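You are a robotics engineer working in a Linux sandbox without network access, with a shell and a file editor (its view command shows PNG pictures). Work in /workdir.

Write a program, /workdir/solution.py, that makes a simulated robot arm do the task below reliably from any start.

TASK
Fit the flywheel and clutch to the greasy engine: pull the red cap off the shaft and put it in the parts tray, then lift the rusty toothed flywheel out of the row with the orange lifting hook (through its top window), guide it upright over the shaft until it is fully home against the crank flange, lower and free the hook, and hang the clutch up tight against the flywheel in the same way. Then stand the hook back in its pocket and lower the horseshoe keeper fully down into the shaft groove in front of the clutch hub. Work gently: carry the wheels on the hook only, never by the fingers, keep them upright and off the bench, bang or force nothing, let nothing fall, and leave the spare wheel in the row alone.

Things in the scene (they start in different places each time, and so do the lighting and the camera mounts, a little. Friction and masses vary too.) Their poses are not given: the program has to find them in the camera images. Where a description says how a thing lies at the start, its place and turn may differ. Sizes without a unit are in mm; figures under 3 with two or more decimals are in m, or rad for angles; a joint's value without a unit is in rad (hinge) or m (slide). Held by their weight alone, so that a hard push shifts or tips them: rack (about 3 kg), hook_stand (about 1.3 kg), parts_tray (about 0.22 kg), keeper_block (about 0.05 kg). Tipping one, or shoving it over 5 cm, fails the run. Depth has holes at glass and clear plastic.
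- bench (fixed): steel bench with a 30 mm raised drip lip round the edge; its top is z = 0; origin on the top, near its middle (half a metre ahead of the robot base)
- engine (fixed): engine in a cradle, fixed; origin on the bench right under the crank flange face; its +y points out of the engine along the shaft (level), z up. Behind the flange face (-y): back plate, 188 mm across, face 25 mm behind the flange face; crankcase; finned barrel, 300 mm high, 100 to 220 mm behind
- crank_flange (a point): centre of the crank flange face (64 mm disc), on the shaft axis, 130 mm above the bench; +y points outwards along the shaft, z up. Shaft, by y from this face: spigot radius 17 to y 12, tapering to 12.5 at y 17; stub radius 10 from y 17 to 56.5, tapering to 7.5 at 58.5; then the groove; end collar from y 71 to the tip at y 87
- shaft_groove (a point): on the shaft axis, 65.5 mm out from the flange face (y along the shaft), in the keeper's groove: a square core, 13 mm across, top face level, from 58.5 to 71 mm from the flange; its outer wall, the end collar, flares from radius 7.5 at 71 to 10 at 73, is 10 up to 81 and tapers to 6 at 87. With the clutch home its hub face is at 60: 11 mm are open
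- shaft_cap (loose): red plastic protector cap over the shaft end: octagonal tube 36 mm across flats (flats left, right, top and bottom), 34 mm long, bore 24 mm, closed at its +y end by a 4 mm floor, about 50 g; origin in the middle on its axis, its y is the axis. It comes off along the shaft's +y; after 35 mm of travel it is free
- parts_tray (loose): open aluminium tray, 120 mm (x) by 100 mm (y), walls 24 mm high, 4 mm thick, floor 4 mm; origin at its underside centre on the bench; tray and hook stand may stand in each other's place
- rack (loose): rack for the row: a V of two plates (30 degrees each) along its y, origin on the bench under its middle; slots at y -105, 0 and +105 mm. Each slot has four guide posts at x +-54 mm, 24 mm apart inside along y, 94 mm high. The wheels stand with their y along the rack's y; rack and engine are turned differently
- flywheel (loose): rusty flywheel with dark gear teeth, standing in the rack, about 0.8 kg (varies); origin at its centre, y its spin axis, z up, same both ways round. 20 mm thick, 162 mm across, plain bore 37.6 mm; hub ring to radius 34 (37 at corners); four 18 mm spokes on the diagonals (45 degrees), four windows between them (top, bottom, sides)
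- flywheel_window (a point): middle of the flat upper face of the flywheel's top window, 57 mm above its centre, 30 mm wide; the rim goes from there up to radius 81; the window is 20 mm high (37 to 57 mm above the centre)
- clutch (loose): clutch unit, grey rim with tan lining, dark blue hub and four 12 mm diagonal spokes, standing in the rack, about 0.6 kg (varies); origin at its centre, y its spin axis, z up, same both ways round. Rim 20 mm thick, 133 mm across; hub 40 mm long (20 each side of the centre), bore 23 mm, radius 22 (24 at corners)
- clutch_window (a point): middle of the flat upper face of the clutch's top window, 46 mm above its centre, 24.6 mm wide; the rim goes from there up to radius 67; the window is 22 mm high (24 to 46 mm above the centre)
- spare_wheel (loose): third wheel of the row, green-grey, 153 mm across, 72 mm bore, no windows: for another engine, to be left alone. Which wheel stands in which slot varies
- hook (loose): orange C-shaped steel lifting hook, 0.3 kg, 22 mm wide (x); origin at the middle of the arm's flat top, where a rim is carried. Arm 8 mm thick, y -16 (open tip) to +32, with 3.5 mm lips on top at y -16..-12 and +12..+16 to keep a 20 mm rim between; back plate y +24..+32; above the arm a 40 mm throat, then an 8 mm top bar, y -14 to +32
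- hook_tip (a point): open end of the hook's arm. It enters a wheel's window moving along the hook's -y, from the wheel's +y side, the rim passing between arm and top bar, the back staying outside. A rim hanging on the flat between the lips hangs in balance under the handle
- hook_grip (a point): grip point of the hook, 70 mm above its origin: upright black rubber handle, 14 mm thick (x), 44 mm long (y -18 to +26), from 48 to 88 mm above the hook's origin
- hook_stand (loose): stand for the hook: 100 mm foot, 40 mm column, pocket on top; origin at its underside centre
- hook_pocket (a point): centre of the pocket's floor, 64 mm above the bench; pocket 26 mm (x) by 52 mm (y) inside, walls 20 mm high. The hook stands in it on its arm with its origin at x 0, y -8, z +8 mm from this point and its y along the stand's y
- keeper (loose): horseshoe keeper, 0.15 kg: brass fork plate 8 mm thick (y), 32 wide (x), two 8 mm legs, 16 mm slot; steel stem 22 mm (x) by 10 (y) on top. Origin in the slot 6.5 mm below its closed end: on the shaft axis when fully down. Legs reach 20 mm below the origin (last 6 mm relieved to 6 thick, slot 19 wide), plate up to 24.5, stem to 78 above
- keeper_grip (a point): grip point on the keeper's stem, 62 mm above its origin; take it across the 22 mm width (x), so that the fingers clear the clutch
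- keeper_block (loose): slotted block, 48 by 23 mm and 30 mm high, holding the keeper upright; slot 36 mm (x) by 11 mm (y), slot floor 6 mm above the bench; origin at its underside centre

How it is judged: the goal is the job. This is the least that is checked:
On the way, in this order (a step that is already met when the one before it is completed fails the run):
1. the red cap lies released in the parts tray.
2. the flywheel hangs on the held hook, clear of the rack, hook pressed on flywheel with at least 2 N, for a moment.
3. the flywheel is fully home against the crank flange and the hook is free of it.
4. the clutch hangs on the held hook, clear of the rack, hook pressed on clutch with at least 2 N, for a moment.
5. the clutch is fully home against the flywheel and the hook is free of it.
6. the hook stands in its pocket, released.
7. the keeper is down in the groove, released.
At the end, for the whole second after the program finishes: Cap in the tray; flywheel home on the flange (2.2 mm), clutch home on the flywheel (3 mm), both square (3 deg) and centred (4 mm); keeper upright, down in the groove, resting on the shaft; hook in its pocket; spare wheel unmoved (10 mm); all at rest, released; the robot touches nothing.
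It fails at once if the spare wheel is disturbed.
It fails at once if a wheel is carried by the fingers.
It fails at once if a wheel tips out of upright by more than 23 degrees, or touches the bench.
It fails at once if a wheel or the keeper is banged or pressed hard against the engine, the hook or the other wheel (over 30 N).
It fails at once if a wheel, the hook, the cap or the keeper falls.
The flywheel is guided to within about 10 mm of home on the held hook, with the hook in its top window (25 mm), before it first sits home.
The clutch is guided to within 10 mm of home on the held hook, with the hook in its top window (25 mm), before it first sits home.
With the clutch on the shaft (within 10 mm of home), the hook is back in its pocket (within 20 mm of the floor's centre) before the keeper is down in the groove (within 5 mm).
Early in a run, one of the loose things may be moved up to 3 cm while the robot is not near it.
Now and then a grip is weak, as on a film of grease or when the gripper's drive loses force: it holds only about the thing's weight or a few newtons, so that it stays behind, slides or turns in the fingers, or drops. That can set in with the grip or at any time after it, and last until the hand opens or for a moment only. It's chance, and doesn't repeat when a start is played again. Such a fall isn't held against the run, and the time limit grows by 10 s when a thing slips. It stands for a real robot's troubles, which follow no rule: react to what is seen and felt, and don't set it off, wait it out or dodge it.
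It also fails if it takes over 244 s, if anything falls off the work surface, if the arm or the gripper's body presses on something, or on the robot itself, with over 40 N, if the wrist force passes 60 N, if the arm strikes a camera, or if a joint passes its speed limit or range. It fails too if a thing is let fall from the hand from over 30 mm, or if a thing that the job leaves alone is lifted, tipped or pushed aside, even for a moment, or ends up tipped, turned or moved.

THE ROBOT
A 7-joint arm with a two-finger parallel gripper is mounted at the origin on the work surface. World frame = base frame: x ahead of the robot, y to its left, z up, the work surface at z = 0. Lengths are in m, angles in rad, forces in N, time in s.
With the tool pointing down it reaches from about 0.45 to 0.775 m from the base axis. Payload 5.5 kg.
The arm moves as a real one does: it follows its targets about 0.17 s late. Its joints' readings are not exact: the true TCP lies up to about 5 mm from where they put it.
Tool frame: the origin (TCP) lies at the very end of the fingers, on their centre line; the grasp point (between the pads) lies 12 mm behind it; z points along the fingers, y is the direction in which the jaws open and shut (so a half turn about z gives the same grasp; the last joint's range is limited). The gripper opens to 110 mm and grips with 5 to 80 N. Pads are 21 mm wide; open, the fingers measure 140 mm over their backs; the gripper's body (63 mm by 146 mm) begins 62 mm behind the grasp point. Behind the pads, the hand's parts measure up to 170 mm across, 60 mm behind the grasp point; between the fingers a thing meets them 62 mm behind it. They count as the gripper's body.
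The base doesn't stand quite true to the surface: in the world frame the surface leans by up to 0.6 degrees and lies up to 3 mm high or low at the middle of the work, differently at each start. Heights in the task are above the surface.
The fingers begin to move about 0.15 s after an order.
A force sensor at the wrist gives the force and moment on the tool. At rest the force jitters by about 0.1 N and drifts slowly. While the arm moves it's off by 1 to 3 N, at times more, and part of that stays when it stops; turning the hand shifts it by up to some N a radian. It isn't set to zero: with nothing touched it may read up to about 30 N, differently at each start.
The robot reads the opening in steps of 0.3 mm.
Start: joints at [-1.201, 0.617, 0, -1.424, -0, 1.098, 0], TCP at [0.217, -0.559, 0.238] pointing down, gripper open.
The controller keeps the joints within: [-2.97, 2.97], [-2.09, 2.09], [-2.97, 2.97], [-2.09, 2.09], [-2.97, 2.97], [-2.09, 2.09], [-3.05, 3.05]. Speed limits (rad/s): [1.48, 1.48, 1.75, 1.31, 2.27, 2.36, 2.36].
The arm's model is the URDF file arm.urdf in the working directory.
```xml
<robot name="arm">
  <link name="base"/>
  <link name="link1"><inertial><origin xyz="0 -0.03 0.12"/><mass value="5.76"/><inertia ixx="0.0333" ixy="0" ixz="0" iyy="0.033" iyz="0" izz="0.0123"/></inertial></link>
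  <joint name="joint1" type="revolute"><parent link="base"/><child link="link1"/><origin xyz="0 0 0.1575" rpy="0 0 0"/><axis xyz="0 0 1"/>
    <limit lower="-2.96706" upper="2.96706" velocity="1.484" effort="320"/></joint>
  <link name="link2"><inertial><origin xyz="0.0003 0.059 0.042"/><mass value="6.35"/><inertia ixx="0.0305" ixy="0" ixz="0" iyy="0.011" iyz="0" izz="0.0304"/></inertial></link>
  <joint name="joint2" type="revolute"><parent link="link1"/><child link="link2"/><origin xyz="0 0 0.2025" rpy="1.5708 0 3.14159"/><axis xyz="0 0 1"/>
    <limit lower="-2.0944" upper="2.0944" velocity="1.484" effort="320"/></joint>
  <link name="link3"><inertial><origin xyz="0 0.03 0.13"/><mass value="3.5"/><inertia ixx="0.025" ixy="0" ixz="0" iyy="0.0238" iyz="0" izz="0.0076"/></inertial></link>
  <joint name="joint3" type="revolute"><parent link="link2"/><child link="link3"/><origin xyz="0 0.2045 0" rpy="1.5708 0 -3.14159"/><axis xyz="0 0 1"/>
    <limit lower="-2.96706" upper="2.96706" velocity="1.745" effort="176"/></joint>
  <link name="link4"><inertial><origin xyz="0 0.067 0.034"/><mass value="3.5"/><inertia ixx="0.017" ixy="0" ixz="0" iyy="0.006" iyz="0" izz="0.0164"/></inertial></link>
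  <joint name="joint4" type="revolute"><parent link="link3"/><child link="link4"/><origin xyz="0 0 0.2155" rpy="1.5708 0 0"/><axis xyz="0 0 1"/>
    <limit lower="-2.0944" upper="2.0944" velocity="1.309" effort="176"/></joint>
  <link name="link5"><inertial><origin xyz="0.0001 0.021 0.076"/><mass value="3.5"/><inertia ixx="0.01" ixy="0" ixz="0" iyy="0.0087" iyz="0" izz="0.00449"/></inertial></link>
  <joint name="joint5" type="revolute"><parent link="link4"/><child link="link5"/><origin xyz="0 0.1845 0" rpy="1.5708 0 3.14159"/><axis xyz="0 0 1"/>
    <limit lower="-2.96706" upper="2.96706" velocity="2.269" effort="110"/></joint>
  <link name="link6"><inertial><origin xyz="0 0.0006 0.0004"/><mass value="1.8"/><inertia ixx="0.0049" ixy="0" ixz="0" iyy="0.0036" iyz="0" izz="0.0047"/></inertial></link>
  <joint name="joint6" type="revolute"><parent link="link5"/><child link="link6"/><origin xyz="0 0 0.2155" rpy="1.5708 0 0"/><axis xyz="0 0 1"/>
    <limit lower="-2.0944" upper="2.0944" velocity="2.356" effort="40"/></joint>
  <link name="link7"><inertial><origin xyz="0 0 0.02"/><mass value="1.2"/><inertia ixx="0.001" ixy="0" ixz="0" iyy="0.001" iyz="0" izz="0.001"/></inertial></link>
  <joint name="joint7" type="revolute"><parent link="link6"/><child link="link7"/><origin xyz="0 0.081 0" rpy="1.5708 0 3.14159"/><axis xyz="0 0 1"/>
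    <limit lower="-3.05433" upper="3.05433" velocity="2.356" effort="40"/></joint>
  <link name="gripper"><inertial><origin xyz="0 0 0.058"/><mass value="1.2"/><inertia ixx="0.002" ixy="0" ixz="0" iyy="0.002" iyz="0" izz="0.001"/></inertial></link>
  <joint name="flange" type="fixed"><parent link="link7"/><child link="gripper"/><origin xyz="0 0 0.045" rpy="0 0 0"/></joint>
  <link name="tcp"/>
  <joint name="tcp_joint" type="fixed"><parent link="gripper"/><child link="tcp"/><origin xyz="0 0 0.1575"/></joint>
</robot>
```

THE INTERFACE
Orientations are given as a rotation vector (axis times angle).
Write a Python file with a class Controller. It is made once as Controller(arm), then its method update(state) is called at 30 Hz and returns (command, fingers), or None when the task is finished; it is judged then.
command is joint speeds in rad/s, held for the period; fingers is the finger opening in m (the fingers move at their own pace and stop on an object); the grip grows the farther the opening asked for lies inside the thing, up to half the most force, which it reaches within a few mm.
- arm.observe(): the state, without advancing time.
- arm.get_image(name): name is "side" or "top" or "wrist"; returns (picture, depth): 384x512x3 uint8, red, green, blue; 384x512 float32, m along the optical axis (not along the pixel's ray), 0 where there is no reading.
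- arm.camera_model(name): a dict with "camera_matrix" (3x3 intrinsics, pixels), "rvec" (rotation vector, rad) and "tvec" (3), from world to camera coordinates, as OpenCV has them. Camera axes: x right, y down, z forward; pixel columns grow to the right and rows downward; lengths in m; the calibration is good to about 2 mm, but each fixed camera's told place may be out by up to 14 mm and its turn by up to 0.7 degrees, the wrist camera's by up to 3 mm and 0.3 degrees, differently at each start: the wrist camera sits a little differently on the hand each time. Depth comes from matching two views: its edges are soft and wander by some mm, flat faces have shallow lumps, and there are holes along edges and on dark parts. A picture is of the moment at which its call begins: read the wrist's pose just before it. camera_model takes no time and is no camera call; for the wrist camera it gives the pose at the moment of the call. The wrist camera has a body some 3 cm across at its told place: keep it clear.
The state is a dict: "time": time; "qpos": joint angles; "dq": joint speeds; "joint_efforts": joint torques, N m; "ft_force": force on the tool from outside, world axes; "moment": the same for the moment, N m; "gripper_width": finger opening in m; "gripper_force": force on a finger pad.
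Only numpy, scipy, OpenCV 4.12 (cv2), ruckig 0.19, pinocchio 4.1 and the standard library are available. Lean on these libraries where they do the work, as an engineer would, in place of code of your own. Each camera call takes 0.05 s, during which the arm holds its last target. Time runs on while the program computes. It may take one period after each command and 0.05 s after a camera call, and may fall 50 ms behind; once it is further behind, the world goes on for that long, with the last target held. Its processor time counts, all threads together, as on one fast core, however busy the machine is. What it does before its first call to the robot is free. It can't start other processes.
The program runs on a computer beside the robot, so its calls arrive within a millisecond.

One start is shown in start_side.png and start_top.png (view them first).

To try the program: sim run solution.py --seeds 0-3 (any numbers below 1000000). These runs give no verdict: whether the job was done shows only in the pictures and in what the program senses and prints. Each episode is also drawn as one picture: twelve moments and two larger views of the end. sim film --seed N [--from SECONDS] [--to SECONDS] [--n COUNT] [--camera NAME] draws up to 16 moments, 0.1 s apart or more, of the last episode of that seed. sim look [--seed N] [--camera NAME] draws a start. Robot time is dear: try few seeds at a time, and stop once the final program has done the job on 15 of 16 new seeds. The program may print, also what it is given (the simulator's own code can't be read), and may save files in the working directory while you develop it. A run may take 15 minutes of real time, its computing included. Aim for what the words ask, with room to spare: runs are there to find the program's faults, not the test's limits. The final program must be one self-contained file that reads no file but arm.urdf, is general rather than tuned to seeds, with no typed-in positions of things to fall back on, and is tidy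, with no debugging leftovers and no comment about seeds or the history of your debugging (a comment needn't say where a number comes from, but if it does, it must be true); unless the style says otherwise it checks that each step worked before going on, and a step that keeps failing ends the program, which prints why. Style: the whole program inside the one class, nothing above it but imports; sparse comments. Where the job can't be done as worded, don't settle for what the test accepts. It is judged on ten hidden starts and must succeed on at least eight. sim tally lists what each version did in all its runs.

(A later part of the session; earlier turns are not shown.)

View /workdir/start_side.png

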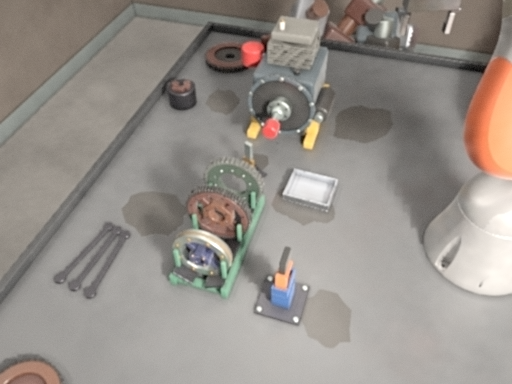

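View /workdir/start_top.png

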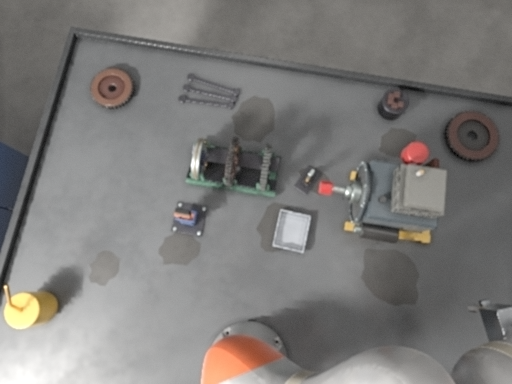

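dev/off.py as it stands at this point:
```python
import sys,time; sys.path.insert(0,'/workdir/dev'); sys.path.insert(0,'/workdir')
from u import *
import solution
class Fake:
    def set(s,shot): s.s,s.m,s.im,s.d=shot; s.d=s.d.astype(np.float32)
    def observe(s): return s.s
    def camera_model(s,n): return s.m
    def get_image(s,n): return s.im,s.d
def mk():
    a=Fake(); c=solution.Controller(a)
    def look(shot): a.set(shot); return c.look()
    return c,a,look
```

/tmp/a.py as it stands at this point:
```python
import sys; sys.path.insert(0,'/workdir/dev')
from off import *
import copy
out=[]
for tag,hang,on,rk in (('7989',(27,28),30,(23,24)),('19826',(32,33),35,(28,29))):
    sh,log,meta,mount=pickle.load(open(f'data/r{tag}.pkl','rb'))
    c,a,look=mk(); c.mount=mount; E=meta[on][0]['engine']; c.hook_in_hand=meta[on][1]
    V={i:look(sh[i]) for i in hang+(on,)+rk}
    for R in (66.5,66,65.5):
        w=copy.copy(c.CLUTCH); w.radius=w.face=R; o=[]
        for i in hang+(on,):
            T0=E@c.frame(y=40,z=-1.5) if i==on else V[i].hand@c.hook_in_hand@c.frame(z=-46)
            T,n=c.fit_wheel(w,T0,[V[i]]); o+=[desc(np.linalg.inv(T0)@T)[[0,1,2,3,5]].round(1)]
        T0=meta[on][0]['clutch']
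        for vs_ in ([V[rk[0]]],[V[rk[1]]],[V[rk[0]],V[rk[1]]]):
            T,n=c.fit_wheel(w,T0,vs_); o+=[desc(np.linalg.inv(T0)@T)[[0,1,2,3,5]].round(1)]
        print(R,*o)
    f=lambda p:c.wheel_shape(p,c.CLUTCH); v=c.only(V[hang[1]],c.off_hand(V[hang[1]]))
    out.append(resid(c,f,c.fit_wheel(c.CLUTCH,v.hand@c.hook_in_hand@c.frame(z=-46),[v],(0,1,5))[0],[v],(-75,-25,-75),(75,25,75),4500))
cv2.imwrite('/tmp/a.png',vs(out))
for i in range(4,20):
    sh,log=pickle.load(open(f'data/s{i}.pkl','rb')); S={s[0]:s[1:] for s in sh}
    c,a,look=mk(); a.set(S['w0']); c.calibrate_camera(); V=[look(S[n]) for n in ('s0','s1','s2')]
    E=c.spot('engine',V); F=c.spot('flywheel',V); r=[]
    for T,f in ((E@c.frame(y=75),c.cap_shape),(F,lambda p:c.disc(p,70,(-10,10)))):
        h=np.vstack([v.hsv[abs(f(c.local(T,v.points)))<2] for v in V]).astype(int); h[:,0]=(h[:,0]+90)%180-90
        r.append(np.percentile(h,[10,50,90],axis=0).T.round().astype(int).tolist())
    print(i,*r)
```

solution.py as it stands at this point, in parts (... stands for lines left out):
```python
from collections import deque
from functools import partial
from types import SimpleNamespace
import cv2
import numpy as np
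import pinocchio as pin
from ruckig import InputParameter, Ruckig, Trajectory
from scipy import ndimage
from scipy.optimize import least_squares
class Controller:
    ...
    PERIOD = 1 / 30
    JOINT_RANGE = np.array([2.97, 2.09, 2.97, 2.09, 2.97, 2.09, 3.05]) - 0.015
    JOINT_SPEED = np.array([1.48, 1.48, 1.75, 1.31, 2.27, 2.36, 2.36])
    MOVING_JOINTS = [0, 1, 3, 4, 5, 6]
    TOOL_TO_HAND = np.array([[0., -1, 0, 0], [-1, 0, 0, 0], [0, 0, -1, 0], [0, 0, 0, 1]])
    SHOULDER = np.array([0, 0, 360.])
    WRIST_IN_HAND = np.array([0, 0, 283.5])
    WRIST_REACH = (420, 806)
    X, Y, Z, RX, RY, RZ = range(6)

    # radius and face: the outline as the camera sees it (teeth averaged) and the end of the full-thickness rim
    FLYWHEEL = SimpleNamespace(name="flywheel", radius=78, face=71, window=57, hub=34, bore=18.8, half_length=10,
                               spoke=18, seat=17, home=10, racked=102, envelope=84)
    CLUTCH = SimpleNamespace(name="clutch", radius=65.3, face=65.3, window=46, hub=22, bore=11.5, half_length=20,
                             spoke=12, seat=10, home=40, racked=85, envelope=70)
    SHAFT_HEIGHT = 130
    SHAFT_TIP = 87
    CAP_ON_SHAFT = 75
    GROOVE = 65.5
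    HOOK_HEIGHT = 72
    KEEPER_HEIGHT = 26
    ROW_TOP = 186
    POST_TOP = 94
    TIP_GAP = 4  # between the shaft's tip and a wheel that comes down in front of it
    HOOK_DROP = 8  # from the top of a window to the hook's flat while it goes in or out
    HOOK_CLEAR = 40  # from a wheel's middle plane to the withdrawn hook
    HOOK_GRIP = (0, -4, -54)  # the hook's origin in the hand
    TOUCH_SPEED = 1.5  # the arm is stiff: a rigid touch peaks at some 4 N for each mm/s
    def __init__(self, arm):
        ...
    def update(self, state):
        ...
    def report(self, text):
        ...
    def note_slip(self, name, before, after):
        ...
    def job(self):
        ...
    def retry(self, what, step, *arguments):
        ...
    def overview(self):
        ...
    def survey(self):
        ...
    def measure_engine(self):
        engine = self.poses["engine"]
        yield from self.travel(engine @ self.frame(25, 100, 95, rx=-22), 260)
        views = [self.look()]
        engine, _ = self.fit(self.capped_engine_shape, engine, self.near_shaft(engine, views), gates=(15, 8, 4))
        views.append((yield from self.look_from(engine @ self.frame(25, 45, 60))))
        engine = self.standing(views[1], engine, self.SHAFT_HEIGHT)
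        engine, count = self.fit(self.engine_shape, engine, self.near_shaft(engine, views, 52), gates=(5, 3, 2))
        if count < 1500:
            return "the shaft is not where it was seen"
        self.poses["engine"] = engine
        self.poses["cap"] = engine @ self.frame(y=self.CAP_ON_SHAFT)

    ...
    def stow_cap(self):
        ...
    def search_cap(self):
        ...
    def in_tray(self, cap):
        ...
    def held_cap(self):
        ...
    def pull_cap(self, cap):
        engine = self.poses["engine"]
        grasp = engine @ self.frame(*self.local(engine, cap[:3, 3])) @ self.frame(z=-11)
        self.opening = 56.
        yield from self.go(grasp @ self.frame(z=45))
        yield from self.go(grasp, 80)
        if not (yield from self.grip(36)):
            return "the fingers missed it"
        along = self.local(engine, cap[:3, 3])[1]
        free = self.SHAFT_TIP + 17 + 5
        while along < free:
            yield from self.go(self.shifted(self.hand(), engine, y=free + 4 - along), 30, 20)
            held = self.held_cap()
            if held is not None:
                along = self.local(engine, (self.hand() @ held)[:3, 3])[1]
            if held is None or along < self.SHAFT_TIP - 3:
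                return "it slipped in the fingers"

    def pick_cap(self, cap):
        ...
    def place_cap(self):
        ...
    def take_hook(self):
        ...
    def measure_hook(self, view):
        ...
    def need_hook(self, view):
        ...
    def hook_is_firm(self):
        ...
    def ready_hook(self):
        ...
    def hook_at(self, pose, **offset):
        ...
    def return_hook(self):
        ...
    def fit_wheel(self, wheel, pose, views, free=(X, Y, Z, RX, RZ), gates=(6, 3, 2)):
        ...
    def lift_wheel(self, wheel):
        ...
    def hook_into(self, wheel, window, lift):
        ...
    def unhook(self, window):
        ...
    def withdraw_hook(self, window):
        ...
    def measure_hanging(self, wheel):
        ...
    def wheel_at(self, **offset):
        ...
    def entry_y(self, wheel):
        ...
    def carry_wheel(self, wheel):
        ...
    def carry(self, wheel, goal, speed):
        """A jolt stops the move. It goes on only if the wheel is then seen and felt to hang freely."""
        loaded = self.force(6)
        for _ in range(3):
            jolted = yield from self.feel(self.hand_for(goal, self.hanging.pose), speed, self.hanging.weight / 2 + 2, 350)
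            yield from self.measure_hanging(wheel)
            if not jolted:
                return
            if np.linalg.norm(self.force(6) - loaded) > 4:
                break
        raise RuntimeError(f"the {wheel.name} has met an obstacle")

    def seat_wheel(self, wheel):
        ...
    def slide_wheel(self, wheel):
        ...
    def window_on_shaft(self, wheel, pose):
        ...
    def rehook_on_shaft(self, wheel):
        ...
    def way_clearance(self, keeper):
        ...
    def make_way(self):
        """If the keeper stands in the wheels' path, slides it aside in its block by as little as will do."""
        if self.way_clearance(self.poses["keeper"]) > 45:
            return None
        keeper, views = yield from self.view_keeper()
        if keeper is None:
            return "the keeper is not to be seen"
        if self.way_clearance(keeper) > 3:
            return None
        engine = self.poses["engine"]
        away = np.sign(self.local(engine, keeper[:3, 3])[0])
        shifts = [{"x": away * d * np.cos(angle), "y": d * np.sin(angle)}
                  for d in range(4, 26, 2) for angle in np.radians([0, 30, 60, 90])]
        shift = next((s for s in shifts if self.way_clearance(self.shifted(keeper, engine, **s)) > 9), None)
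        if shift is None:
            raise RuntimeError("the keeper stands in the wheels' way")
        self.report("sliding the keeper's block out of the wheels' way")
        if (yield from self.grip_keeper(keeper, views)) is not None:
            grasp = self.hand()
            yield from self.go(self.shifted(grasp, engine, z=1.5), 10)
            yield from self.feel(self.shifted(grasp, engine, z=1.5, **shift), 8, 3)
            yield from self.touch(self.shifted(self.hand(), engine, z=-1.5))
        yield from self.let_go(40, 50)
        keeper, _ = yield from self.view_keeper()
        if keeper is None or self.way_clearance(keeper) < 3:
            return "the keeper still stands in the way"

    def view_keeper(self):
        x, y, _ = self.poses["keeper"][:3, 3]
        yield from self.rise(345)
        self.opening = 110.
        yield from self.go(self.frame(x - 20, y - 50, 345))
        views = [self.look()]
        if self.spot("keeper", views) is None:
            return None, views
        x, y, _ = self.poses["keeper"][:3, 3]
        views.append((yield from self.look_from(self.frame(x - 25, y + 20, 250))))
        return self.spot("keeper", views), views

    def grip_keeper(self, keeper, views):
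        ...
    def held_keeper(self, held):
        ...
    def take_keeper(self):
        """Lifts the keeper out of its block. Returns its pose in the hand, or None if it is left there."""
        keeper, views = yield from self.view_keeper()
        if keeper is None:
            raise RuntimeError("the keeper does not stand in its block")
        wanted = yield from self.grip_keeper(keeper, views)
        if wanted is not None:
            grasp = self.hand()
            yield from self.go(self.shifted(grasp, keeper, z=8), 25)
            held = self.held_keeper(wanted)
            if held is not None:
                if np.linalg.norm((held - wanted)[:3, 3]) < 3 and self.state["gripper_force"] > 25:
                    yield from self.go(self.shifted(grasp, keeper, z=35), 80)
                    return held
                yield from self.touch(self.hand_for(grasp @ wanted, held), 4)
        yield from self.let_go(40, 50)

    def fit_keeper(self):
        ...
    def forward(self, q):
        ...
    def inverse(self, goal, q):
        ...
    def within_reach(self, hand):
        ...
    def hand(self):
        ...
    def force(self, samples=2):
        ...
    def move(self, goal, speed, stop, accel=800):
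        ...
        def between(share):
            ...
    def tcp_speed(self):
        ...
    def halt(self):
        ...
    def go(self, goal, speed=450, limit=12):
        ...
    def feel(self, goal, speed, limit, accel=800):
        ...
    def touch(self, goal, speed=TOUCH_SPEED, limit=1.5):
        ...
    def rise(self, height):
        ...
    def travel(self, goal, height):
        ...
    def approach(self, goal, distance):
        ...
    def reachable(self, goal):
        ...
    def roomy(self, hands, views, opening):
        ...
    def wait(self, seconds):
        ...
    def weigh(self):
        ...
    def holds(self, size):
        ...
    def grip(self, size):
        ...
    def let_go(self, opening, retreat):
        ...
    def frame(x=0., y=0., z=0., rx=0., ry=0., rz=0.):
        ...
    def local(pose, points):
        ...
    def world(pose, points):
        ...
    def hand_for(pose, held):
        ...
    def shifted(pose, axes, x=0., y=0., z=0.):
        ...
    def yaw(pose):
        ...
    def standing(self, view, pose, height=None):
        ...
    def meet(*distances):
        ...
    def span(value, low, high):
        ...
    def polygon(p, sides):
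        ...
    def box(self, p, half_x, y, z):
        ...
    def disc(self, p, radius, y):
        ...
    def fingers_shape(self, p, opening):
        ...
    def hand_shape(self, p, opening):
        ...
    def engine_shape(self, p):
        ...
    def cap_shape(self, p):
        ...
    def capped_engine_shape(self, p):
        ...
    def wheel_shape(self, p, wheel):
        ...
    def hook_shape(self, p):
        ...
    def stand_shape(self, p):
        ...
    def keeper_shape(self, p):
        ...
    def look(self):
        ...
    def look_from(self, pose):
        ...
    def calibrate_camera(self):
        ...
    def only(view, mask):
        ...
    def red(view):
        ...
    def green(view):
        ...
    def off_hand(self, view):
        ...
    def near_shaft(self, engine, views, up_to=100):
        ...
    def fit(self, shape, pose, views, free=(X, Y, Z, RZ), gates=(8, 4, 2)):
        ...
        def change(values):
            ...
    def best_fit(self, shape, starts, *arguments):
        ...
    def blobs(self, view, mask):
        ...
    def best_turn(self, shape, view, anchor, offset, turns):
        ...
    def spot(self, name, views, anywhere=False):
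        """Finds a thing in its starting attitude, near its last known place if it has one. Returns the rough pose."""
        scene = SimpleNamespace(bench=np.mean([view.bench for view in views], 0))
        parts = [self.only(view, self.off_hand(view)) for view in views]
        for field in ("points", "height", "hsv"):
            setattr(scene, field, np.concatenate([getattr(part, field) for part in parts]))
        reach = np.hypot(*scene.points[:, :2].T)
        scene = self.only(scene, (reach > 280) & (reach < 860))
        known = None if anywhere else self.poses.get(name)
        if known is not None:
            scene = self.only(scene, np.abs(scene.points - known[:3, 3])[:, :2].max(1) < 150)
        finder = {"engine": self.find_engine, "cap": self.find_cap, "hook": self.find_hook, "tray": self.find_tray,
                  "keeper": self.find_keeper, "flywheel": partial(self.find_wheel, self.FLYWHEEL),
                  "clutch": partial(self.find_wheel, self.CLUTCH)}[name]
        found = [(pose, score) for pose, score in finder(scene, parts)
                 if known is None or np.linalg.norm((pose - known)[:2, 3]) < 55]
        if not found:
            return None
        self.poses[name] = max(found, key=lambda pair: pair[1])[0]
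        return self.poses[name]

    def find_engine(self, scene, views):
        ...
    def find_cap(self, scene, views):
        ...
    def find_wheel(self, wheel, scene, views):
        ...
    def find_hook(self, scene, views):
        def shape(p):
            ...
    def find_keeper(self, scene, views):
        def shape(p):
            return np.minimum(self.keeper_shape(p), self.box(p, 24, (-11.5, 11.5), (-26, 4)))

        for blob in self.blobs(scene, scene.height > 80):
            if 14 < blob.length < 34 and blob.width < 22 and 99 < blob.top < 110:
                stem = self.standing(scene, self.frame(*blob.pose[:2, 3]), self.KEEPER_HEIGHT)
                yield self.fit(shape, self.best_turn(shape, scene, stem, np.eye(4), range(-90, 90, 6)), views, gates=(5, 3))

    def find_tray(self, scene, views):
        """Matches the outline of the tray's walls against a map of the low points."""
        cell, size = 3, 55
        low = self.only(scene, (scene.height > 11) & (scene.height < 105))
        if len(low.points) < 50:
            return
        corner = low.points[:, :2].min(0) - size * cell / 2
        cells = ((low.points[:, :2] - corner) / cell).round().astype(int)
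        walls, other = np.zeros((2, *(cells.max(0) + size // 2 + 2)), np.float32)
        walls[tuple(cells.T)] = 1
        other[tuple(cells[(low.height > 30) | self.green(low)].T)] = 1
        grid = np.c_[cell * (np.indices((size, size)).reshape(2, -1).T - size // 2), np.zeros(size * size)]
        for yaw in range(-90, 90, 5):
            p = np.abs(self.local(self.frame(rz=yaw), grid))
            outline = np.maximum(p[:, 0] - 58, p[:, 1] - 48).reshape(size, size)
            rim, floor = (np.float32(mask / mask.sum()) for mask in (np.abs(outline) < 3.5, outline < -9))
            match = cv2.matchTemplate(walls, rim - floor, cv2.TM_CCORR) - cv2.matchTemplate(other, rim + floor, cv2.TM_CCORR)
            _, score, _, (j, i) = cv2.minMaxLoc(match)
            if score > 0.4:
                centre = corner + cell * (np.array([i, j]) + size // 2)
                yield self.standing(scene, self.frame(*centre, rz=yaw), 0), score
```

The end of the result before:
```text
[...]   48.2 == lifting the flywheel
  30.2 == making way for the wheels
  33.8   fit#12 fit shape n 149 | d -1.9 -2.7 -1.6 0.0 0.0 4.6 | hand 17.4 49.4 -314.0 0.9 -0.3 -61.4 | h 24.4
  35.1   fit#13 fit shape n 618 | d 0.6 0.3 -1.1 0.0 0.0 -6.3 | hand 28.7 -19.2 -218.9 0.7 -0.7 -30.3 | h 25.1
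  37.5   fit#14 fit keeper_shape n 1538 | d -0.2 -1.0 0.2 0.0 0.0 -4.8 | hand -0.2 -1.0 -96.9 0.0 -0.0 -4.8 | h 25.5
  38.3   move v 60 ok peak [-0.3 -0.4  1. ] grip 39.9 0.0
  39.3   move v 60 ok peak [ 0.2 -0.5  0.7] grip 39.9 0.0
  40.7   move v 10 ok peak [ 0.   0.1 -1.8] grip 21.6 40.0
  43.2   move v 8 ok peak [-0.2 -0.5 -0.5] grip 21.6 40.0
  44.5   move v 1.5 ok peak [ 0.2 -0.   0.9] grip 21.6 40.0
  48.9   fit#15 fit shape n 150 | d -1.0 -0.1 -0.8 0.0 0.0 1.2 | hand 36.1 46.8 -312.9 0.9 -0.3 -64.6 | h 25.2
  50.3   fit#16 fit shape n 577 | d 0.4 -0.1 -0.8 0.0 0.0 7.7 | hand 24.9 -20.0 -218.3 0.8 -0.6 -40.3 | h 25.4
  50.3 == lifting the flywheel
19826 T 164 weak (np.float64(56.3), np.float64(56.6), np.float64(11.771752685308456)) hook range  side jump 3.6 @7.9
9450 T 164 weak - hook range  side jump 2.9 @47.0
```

```bash
cd /workdir; python3 - <<'E'
s=open('solution.py').read()
def rep(a,b):
    global s
    assert s.count(a)==1,(s.count(a),a)
    s=s.replace(a,b)
def sec(a,b,new):
    global s
    i=s.index(a); j=s.index(b,i); s=s[:i]+new+s[j:]
sec('''        engine = self.poses["engine"]
        away = np.sign''','''        yield from self.let_go(40, 50)
        keeper, _ = yield from self.view_keeper()''','''        aside = self.place_aside(keeper, views)
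        if aside is None:
            raise RuntimeError("the keeper stands in the wheels' way, with no room beside it")
        self.report(f"sliding the keeper's block {np.linalg.norm((aside - keeper)[:3, 3]):.0f} mm out of the way")
        held = yield from self.grip_keeper(keeper, views)
        if held is not None:
            yield from self.go(self.shifted(self.hand(), keeper, z=1.5), 10)
            x, y, _ = self.local(keeper, aside[:3, 3])
            yield from self.feel(self.shifted(self.hand(), keeper, x, y), 5, 3)
            yield from self.touch(self.shifted(self.hand(), keeper, z=-1.5))
''')
rep('''    def view_keeper(self):''','''    def place_aside(self, keeper, views):
        engine = self.poses["engine"]
        away = np.sign(self.local(engine, keeper[:3, 3])[0])
        points = np.vstack([view.points[(view.height > 10) & (view.height < 60)] for view in views])
        points = points[self.box(self.local(keeper, points), 36, (-24, 24), (-30, 90)) > 0]
        for distance in range(4, 36, 2):
            for angle in np.radians([0, 30, 60, 90]):
                aside = self.shifted(keeper, engine, away * distance * np.cos(angle), distance * np.sin(angle))
                on_foot = self.box(self.local(aside, points), 43, (-27, 27), (-30, 90)) < 0
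                if self.way_clearance(aside) > 8 and on_foot.sum() < 15:
                    return aside

    def view_keeper(self):''')
rep('''                yield self.fit(shape, self.best_turn(shape, scene, stem, np.eye(4), range(-90, 90, 6)), views, gates=(5, 3))
''','''                keeper = self.best_turn(shape, scene, stem, np.eye(4), range(-90, 90, 6))
                yield self.fit(shape, keeper, views, gates=(5, 3))
''')
rep('''            match = cv2.matchTemplate(walls, rim - floor, cv2.TM_CCORR) - cv2.matchTemplate(other, rim + floor, cv2.TM_CCORR)
''','''            match = cv2.matchTemplate(walls, rim - floor, cv2.TM_CCORR)
            match -= cv2.matchTemplate(other, rim + floor, cv2.TM_CCORR)
''')
rep('''            jolted = yield from self.feel(self.hand_for(goal, self.hanging.pose), speed, self.hanging.weight / 2 + 2, 350)
''','''            jolted = yield from self.feel(self.hand_for(goal, self.hanging.pose), speed, limit, 350)
''')
rep('''        loaded = self.force(6)
''','''        loaded, limit = self.force(6), self.hanging.weight / 2 + 2
''')
rep('''        held = yield from self.grip_keeper(keeper, views)
        if held is not None:
            yield from self.go(self.shifted(self.hand(), keeper, z=1.5), 10)''','''        if (yield from self.grip_keeper(keeper, views)) is not None:
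            yield from self.go(self.shifted(self.hand(), keeper, z=1.5), 10)''')
rep('''    # radius and face: the outline as the camera sees it (teeth averaged) and the end of the full-thickness rim
''','''    # Radii: radius (outline as the camera sees it), face (full-thickness rim), envelope (room to leave), seat (shaft
    # under the bore). home: the centre's distance from the flange. racked: the centre's height in the rack.
''')
rep('''"""Finds a thing in its starting attitude, near its last known place if it has one. Returns the rough pose."""''','''"""Finds a thing, near its last known place unless told otherwise. Returns its rough pose, or None."""''')
open('solution.py','w').write(s)
E
awk 'length>120' solution.py
cat > /tmp/a.py <<'E'
import sys; sys.path.insert(0,'/workdir/dev')
from off import *
for tag in ('19826','9450'):
    sh,log,meta,mount=pickle.load(open(f'data/r{tag}.pkl','rb'))
    c,a,look=mk(); c.mount=mount; c.poses=dict(meta[14][0]); V=[look(sh[i]) for i in (12,13)]; K=c.poses['keeper']; E=c.poses['engine']
    A=c.place_aside(K,V); print(c.way_clearance(K),c.local(E,K[:3,3]),c.local(E,A[:3,3]),'after real drag',c.way_clearance(meta[17][0]['keeper']),c.local(E,meta[17][0]['keeper'][:3,3]))
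    p=c.local(K,V[1].points); f=(V[1].height<7)&(abs(p[:,0])<60)&(abs(p[:,1])<35); print(np.percentile(p[f,:2],[2,98],axis=0))
E
python3 /tmp/a.py; sed -n '/def return_hook/,/# Poses/p' solution.py | sed -n '18,330p'
```

```text
-9.83680027729109 [  53.0592  118.251  -105.7469] [  53.0592  136.251  -105.7469] after real drag 9.984396891902065 [  52.5064  138.0164 -105.5896]
[[-40.5975 -22.5034]
 [ 45.4793  24.3936]]
-7.341090356641033 [  84.0363  104.1908 -104.4073] [ 102.0363  104.1908 -104.4073] after real drag 8.44192981379399 [ 100.6609  103.4285 -104.1261]
[[-44.1841 -22.3254]
 [ 42.7906  24.3248]]
        yield from self.go(self.hook_at(stand, z=24), 100)
        for z, speed in ((17, 4), (2, 15)):
            if (yield from self.touch(self.hook_at(stand, z=z), speed, 3)):
                yield from self.go(self.shifted(self.hand(), stand, z=30), 60, 40)
                return "it caught on the pocket"
        yield from self.touch(self.hook_at(stand, z=-2))
        self.hook_in_hand = None
        yield from self.let_go(36, 75)
        view = self.look()
        hook, count = self.fit(self.hook_shape, stand, [self.only(view, self.off_hand(view))])
        if count < 300 or np.linalg.norm(self.local(stand, hook[:3, 3])) > 4:
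            return "it does not stand on the pocket's floor"

    # The wheels

    def fit_wheel(self, wheel, pose, views, free=(X, Y, Z, RX, RZ), gates=(6, 3, 2)):
        views = [self.only(view, self.off_hand(view) & ~self.green(view) & (view.height > 55)) for view in views]
        return self.fit(partial(self.wheel_shape, wheel=wheel), pose, views, free, gates)

    def lift_wheel(self, wheel):
        yield from self.ready_hook()
        over = self.ROW_TOP + 90 - wheel.racked
        yield from self.travel(self.poses[wheel.name] @ self.frame(20, -50, over), 285)
        views = [self.look()]
        if not (self.measure_hook(views[0]) and self.hook_is_firm()):
            return "the hook slipped in the fingers"
        pose = self.spot(wheel.name, views)
        if pose is None:
            return "it is not in the rack"
        views.append((yield from self.look_from(pose @ self.frame(0, self.HOOK_CLEAR, over - 10))))
        if not (self.measure_hook(views[1]) and self.hook_is_firm()):
            return "the hook slipped in the fingers"
        pose, _ = self.fit_wheel(wheel, pose, views, (self.X, self.Y, self.Z, self.RZ))
        pose, count = self.fit_wheel(wheel, pose, views, gates=(3, 2))
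        if count < 1500:
            return "it is not seen well enough"
        trouble = yield from self.hook_into(wheel, self.standing(views[1], pose @ self.frame(z=wheel.window)), 4)
        if trouble:
            yield from self.rise(285)
        return trouble

    def hook_into(self, wheel, window, lift):
        """Enters the window from the front and raises the wheel a little. On failure the hook is out again."""
        yield from self.go(self.hook_at(window, y=self.HOOK_CLEAR, z=45))
        yield from self.go(self.hook_at(window, y=self.HOOK_CLEAR, z=-self.HOOK_DROP), 100, 8)
        if not (self.measure_hook(self.look()) and self.hook_is_firm()):
            return "the hook slipped in the fingers"
        for y, speed in ((29, 40), (22, 6), (0, 25)):
            if (yield from self.feel(self.hook_at(window, y=y, z=-self.HOOK_DROP), speed, 2.5)):
                yield from self.withdraw_hook(window)
                return "the hook touched something on its way into the window"
        unloaded = yield from self.weigh()
        yield from self.go(self.hook_at(window, z=-2), 20)
        yield from self.go(self.hook_at(window, z=lift), 4, 22)
        weight = (unloaded - (yield from self.weigh()))[2]
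        self.need_hook(self.look())
        if weight > 3 and self.hook_is_firm():
            self.hanging = SimpleNamespace(weight=weight, pose=self.hook_in_hand @ self.frame(z=-wheel.window))
            return None
        yield from self.unhook(window)
        return "it does not hang on the hook" if self.hook_is_firm() else "the hook slipped in the fingers"

    def unhook(self, window):
        yield from self.go(self.hook_at(window, z=-1), 3, 22)
        self.hanging = None
        self.need_hook(self.look())
        yield from self.go(self.hook_at(window, z=-self.HOOK_DROP), 12, 22)
        yield from self.withdraw_hook(window)

    def withdraw_hook(self, window):
        for _ in range(3):
            self.need_hook(self.look())
            y = self.local(window, (self.hand() @ self.hook_in_hand)[:3, 3])[1]
            yield from self.go(self.hook_at(window, y=y, z=-self.HOOK_DROP), 10, 22)
            if not (yield from self.feel(self.hook_at(window, y=self.HOOK_CLEAR, z=-self.HOOK_DROP), 30, 3)):
                return
        raise RuntimeError("the hook does not come free of the window")

    def measure_hanging(self, wheel):
        """Updates the wheel's pose relative to the hand's target, which takes in the arm's sag under the load."""
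        yield from self.wait(0.15)
        view = self.look()
        self.need_hook(view)
        pose = view.hand @ self.hook_in_hand @ self.frame(z=-wheel.window)
        pose, count = self.fit_wheel(wheel, pose, [view], (self.X, self.Y, self.RZ))
        if count < 800:
            raise RuntimeError(f"the {wheel.name} no longer hangs on the hook")
        self.hanging.pose = np.linalg.inv(self.hand()) @ pose

    def wheel_at(self, **offset):
        return self.hand_for(self.poses["engine"] @ self.frame(**offset), self.hanging.pose)

    def entry_y(self, wheel):
        return self.SHAFT_TIP + self.TIP_GAP + wheel.half_length

    def carry_wheel(self, wheel):
        engine, lifted = self.poses["engine"], self.hand() @ self.hanging.pose
        height = self.ROW_TOP + wheel.envelope + 12
        inwards = max(0, 1.2 * (np.hypot(*lifted[:2, 3]) - 715))  # the reach shortens higher up
        if inwards:
            yield from self.carry(wheel, lifted @ self.frame(z=self.POST_TOP + wheel.envelope - wheel.racked), 150)
        yield from self.carry(wheel, lifted @ self.frame(x=-inwards, z=height - wheel.racked), 150)
        yield from self.carry(wheel, engine @ self.frame(y=self.entry_y(wheel), z=height - self.SHAFT_HEIGHT), 300)
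        yield from self.carry(wheel, engine @ self.frame(y=self.entry_y(wheel)), 150)

    def carry(self, wheel, goal, speed):
        """A jolt stops the move. It goes on only if the wheel is then seen and felt to hang freely."""
        loaded, limit = self.force(6), self.hanging.weight / 2 + 2
        for _ in range(3):
            jolted = yield from self.feel(self.hand_for(goal, self.hanging.pose), speed, limit, 350)
            yield from self.measure_hanging(wheel)
            if not jolted:
                return
            if np.linalg.norm(self.force(6) - loaded) > 4:
                break
        raise RuntimeError(f"the {wheel.name} has met an obstacle")

    def seat_wheel(self, wheel):
        engine = self.poses["engine"]
        home = engine @ self.frame(y=wheel.home, z=wheel.seat - wheel.bore)
        if self.hanging is None:
            trouble = yield from self.rehook_on_shaft(wheel)
            if trouble:
                return trouble
        yield from self.measure_hanging(wheel)
        carried = self.hook_in_hand
        arrived = yield from self.slide_wheel(wheel)
        view = self.look()
        self.need_hook(view)
        if (carried - self.hook_in_hand)[2, 3] > 2:
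            # The hook has sunk in the fingers, so the wheel rests on the shaft.
            along = self.local(engine, (self.hand() @ self.hanging.pose)[:3, 3])[1]
            resting = engine @ self.frame(y=along + 3, z=10 - wheel.bore)
            resting, _ = self.fit_wheel(wheel, resting, [view], (self.X, self.Y, self.Z, self.RZ), (10, 5, 2))
            window = self.window_on_shaft(wheel, resting)
            self.hanging = None
            yield from self.withdraw_hook(window)
        elif arrived:
            x, y, _ = self.local(home, (self.hand() @ self.hook_in_hand)[:3, 3])
            resting, window = home, home @ self.frame(x, y, wheel.window)
            yield from self.unhook(window)
        else:
            yield from self.go(self.shifted(self.hand(), engine, y=6), 15, 30)
            return "it caught on the shaft"

        view = yield from self.look_from(self.hook_at(window, x=-10, y=self.HOOK_CLEAR, z=35))
        self.measure_hook(view)
        self.poses[wheel.name], count = self.fit_wheel(wheel, resting, [view], gates=(12, 6, 3, 2))
        if count < 500:
            raise RuntimeError(f"the {wheel.name} is not to be seen on the shaft")
        error = np.linalg.inv(home) @ self.poses[wheel.name]
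        if error[1, 3] > 1.5 or np.hypot(error[0, 3], error[2, 3]) > 3 or error[1, 1] < np.cos(np.radians(2)):
            return f"it is not home and square, with a gap of {error[1, 3]:.1f} mm"
        self.report(f"the {wheel.name} is home (gap seen: {error[1, 3]:.1f} mm)")

    def slide_wheel(self, wheel):
        """Guides the hanging wheel along the shaft and lightly against its seat. Returns False if it catches before."""
        along = self.local(self.poses["engine"], (self.hand() @ self.hanging.pose)[:3, 3])[1]
        yield from self.go(self.wheel_at(y=along), 5, 22)
        for y, speed in ((self.entry_y(wheel) - 14, 15), (wheel.home + 20, 35), (wheel.home + 2, 12)):
            if y < along and (yield from self.feel(self.wheel_at(y=y), speed, 4)):
                return False
        yield from self.feel(self.wheel_at(y=wheel.home - 1.5), 4, 4)
        return True

    def window_on_shaft(self, wheel, pose):
        engine = self.poses["engine"]
        return engine @ self.frame(*self.local(engine, (pose @ self.frame(z=wheel.window))[:3, 3]))

    def rehook_on_shaft(self, wheel):
        engine, pose = self.poses["engine"], self.poses[wheel.name]
        yield from self.ready_hook()
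        window = self.window_on_shaft(wheel, pose)
        yield from self.travel(self.hook_at(window, y=self.HOOK_CLEAR, z=45), 285)
        return (yield from self.hook_into(wheel, window, max(1, -self.local(engine, pose[:3, 3])[2])))

    # The keeper

    def way_clearance(self, keeper):
        """The least distance from the keeper to a wheel on its way down in front of the shaft and along it."""
        x, y, z = np.meshgrid(np.linspace(-11, 11, 7), (-5, 0, 5), (78, 60))
        p = self.local(self.poses["engine"], self.world(keeper, np.c_[x.ravel(), y.ravel(), z.ravel()]))
        return min(self.disc(p, radius, (0, self.entry_y(wheel) + half)).min() for wheel in (self.FLYWHEEL, self.CLUTCH)
                   for radius, half in ((wheel.envelope, 10), (wheel.hub + 3, wheel.half_length)))

    def make_way(self):
        """If the keeper stands in the wheels' path, slides it aside in its block by as little as will do."""
        if self.way_clearance(self.poses["keeper"]) > 45:
            return None
        keeper, views = yield from self.view_keeper()
        if keeper is None:
            return "the keeper is not to be seen"
        if self.way_clearance(keeper) > 3:
            return None
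        aside = self.place_aside(keeper, views)
        if aside is None:
            raise RuntimeError("the keeper stands in the wheels' way, with no room beside it")
        self.report(f"sliding the keeper's block {np.linalg.norm((aside - keeper)[:3, 3]):.0f} mm out of the way")
        if (yield from self.grip_keeper(keeper, views)) is not None:
            yield from self.go(self.shifted(self.hand(), keeper, z=1.5), 10)
            x, y, _ = self.local(keeper, aside[:3, 3])
            yield from self.feel(self.shifted(self.hand(), keeper, x, y), 5, 3)
            yield from self.touch(self.shifted(self.hand(), keeper, z=-1.5))
        yield from self.let_go(40, 50)
        keeper, _ = yield from self.view_keeper()
        if keeper is None or self.way_clearance(keeper) < 3:
            return "the keeper still stands in the way"

    def place_aside(self, keeper, views):
        engine = self.poses["engine"]
        away = np.sign(self.local(engine, keeper[:3, 3])[0])
        points = np.vstack([view.points[(view.height > 10) & (view.height < 60)] for view in views])
        points = points[self.box(self.local(keeper, points), 36, (-24, 24), (-30, 90)) > 0]
        for distance in range(4, 36, 2):
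            for angle in np.radians([0, 30, 60, 90]):
                aside = self.shifted(keeper, engine, away * distance * np.cos(angle), distance * np.sin(angle))
                on_foot = self.box(self.local(aside, points), 43, (-27, 27), (-30, 90)) < 0
                if self.way_clearance(aside) > 8 and on_foot.sum() < 15:
                    return aside

    def view_keeper(self):
        x, y, _ = self.poses["keeper"][:3, 3]
        yield from self.rise(345)
        self.opening = 110.
        yield from self.go(self.frame(x - 20, y - 50, 345))
        views = [self.look()]
        if self.spot("keeper", views) is None:
            return None, views
        x, y, _ = self.poses["keeper"][:3, 3]
        views.append((yield from self.look_from(self.frame(x - 25, y + 20, 250))))
        return self.spot("keeper", views), views

    def grip_keeper(self, keeper, views):
        """Returns the keeper's pose in the hand, or None if the fingers missed it."""
        others = [self.only(view, self.keeper_shape(self.local(keeper, view.points)) > 8) for view in views]
        grasps = [keeper @ self.frame(z=z, rx=tilt) @ self.frame(z=-12)
                  for tilt in (0, -10, 10, -20, 20, -30, -40) for z in (64, 70)]
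        grasp = self.roomy(grasps, others, 40)
        if grasp is None:
            raise RuntimeError("there is no room for the hand around the keeper")
        held = np.linalg.inv(grasp) @ keeper
        self.opening = 40.
        yield from self.approach(grasp, 45)
        keeper, _ = self.fit(self.keeper_shape, keeper, [views[-1], self.look()], gates=(4, 2))
        grasp = self.hand_for(keeper, held)
        yield from self.go(grasp @ self.frame(z=35), 60)
        yield from self.go(grasp, 60, 6)
        return held if (yield from self.grip(22)) else None

    def held_keeper(self, held):
        """The keeper's pose in the hand, given its last one, or None if it has gone."""
        if not self.holds(22):
            return None
        view = self.look()
        p = self.local(view.hand, view.points)
        near = [self.only(view, (np.abs(p[:, 0]) < 17) & (self.fingers_shape(p, view.opening) > 1.5))]
        starts = [view.hand @ self.frame(z=8, rx=tilt) @ self.frame(z=-8) @ held @ self.frame(z=-slide)
                  for tilt in (0, -12, 12) for slide in (0, 12)]
        keeper, count = self.best_fit(self.keeper_shape, starts, near, (self.Y, self.Z, self.RX), (15, 6, 3, 1.5))
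        if count < 300:
            raise RuntimeError("the keeper's place in the fingers cannot be made out")
        self.note_slip("keeper", view.hand @ held, keeper)
        return np.linalg.inv(view.hand) @ keeper

    def take_keeper(self):
        """Lifts the keeper out of its block. Returns its pose in the hand, or None if it is left there."""
        keeper, views = yield from self.view_keeper()
        if keeper is None:
            raise RuntimeError("the keeper does not stand in its block")
        wanted = yield from self.grip_keeper(keeper, views)
        if wanted is not None:
            grasp = self.hand()
            yield from self.go(self.shifted(grasp, keeper, z=8), 25)
            held = self.held_keeper(wanted)
            if held is not None:
                if np.linalg.norm((held - wanted)[:3, 3]) < 3 and self.state["gripper_force"] > 25:
                    yield from self.go(self.shifted(grasp, keeper, z=35), 80)
                    return held
                yield from self.touch(self.hand_for(grasp @ wanted, held), 4)
        yield from self.let_go(40, 50)

    def fit_keeper(self):
        held = yield from self.take_keeper()
        if held is None:
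            return "it slipped in the fingers"
        groove = self.poses["engine"] @ self.frame(y=self.GROOVE + 0.3)
        yield from self.travel(self.hand_for(groove @ self.frame(y=8, z=125), held), 320)
        for y in (0, 1.5, -1.5):
            for z, speed in ((60, 150), (47, 50)):
                held = self.held_keeper(held)
                if held is None:
                    return "it fell from the fingers"
                yield from self.go(self.hand_for(groove @ self.frame(y=y, z=z), held), speed)
            caught = yield from self.touch(self.hand_for(groove @ self.frame(y=y, z=2), held), 5, 3)
            held = self.held_keeper(held)
            if not caught or held is None or self.local(groove, (self.hand() @ held)[:3, 3])[2] < 2:
                break
            self.report("the keeper caught on its way down")
            yield from self.go(self.shifted(self.hand(), groove, z=45), 30, 40)
        else:
            raise RuntimeError("the keeper does not go into the groove")
        if held is not None and not caught:
            yield from self.touch(self.shifted(self.hand(), groove, z=-4))
        yield from self.let_go(40, 50)
        view = self.look()
        keeper, count = self.fit(self.keeper_shape, groove, [self.only(view, self.off_hand(view))],
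                                 (self.X, self.Y, self.Z, self.RX), (8, 4, 1.5))
        error = np.linalg.inv(groove) @ keeper
        if count < 200 or error[2, 3] > 2 or abs(error[1, 3]) > 3 or error[2, 2] < np.cos(np.radians(4)):
            raise RuntimeError("the keeper is not down and upright in the groove")
        self.report(f"the keeper is down (height seen: {error[2, 3]:.1f} mm)")

    # Motion
```

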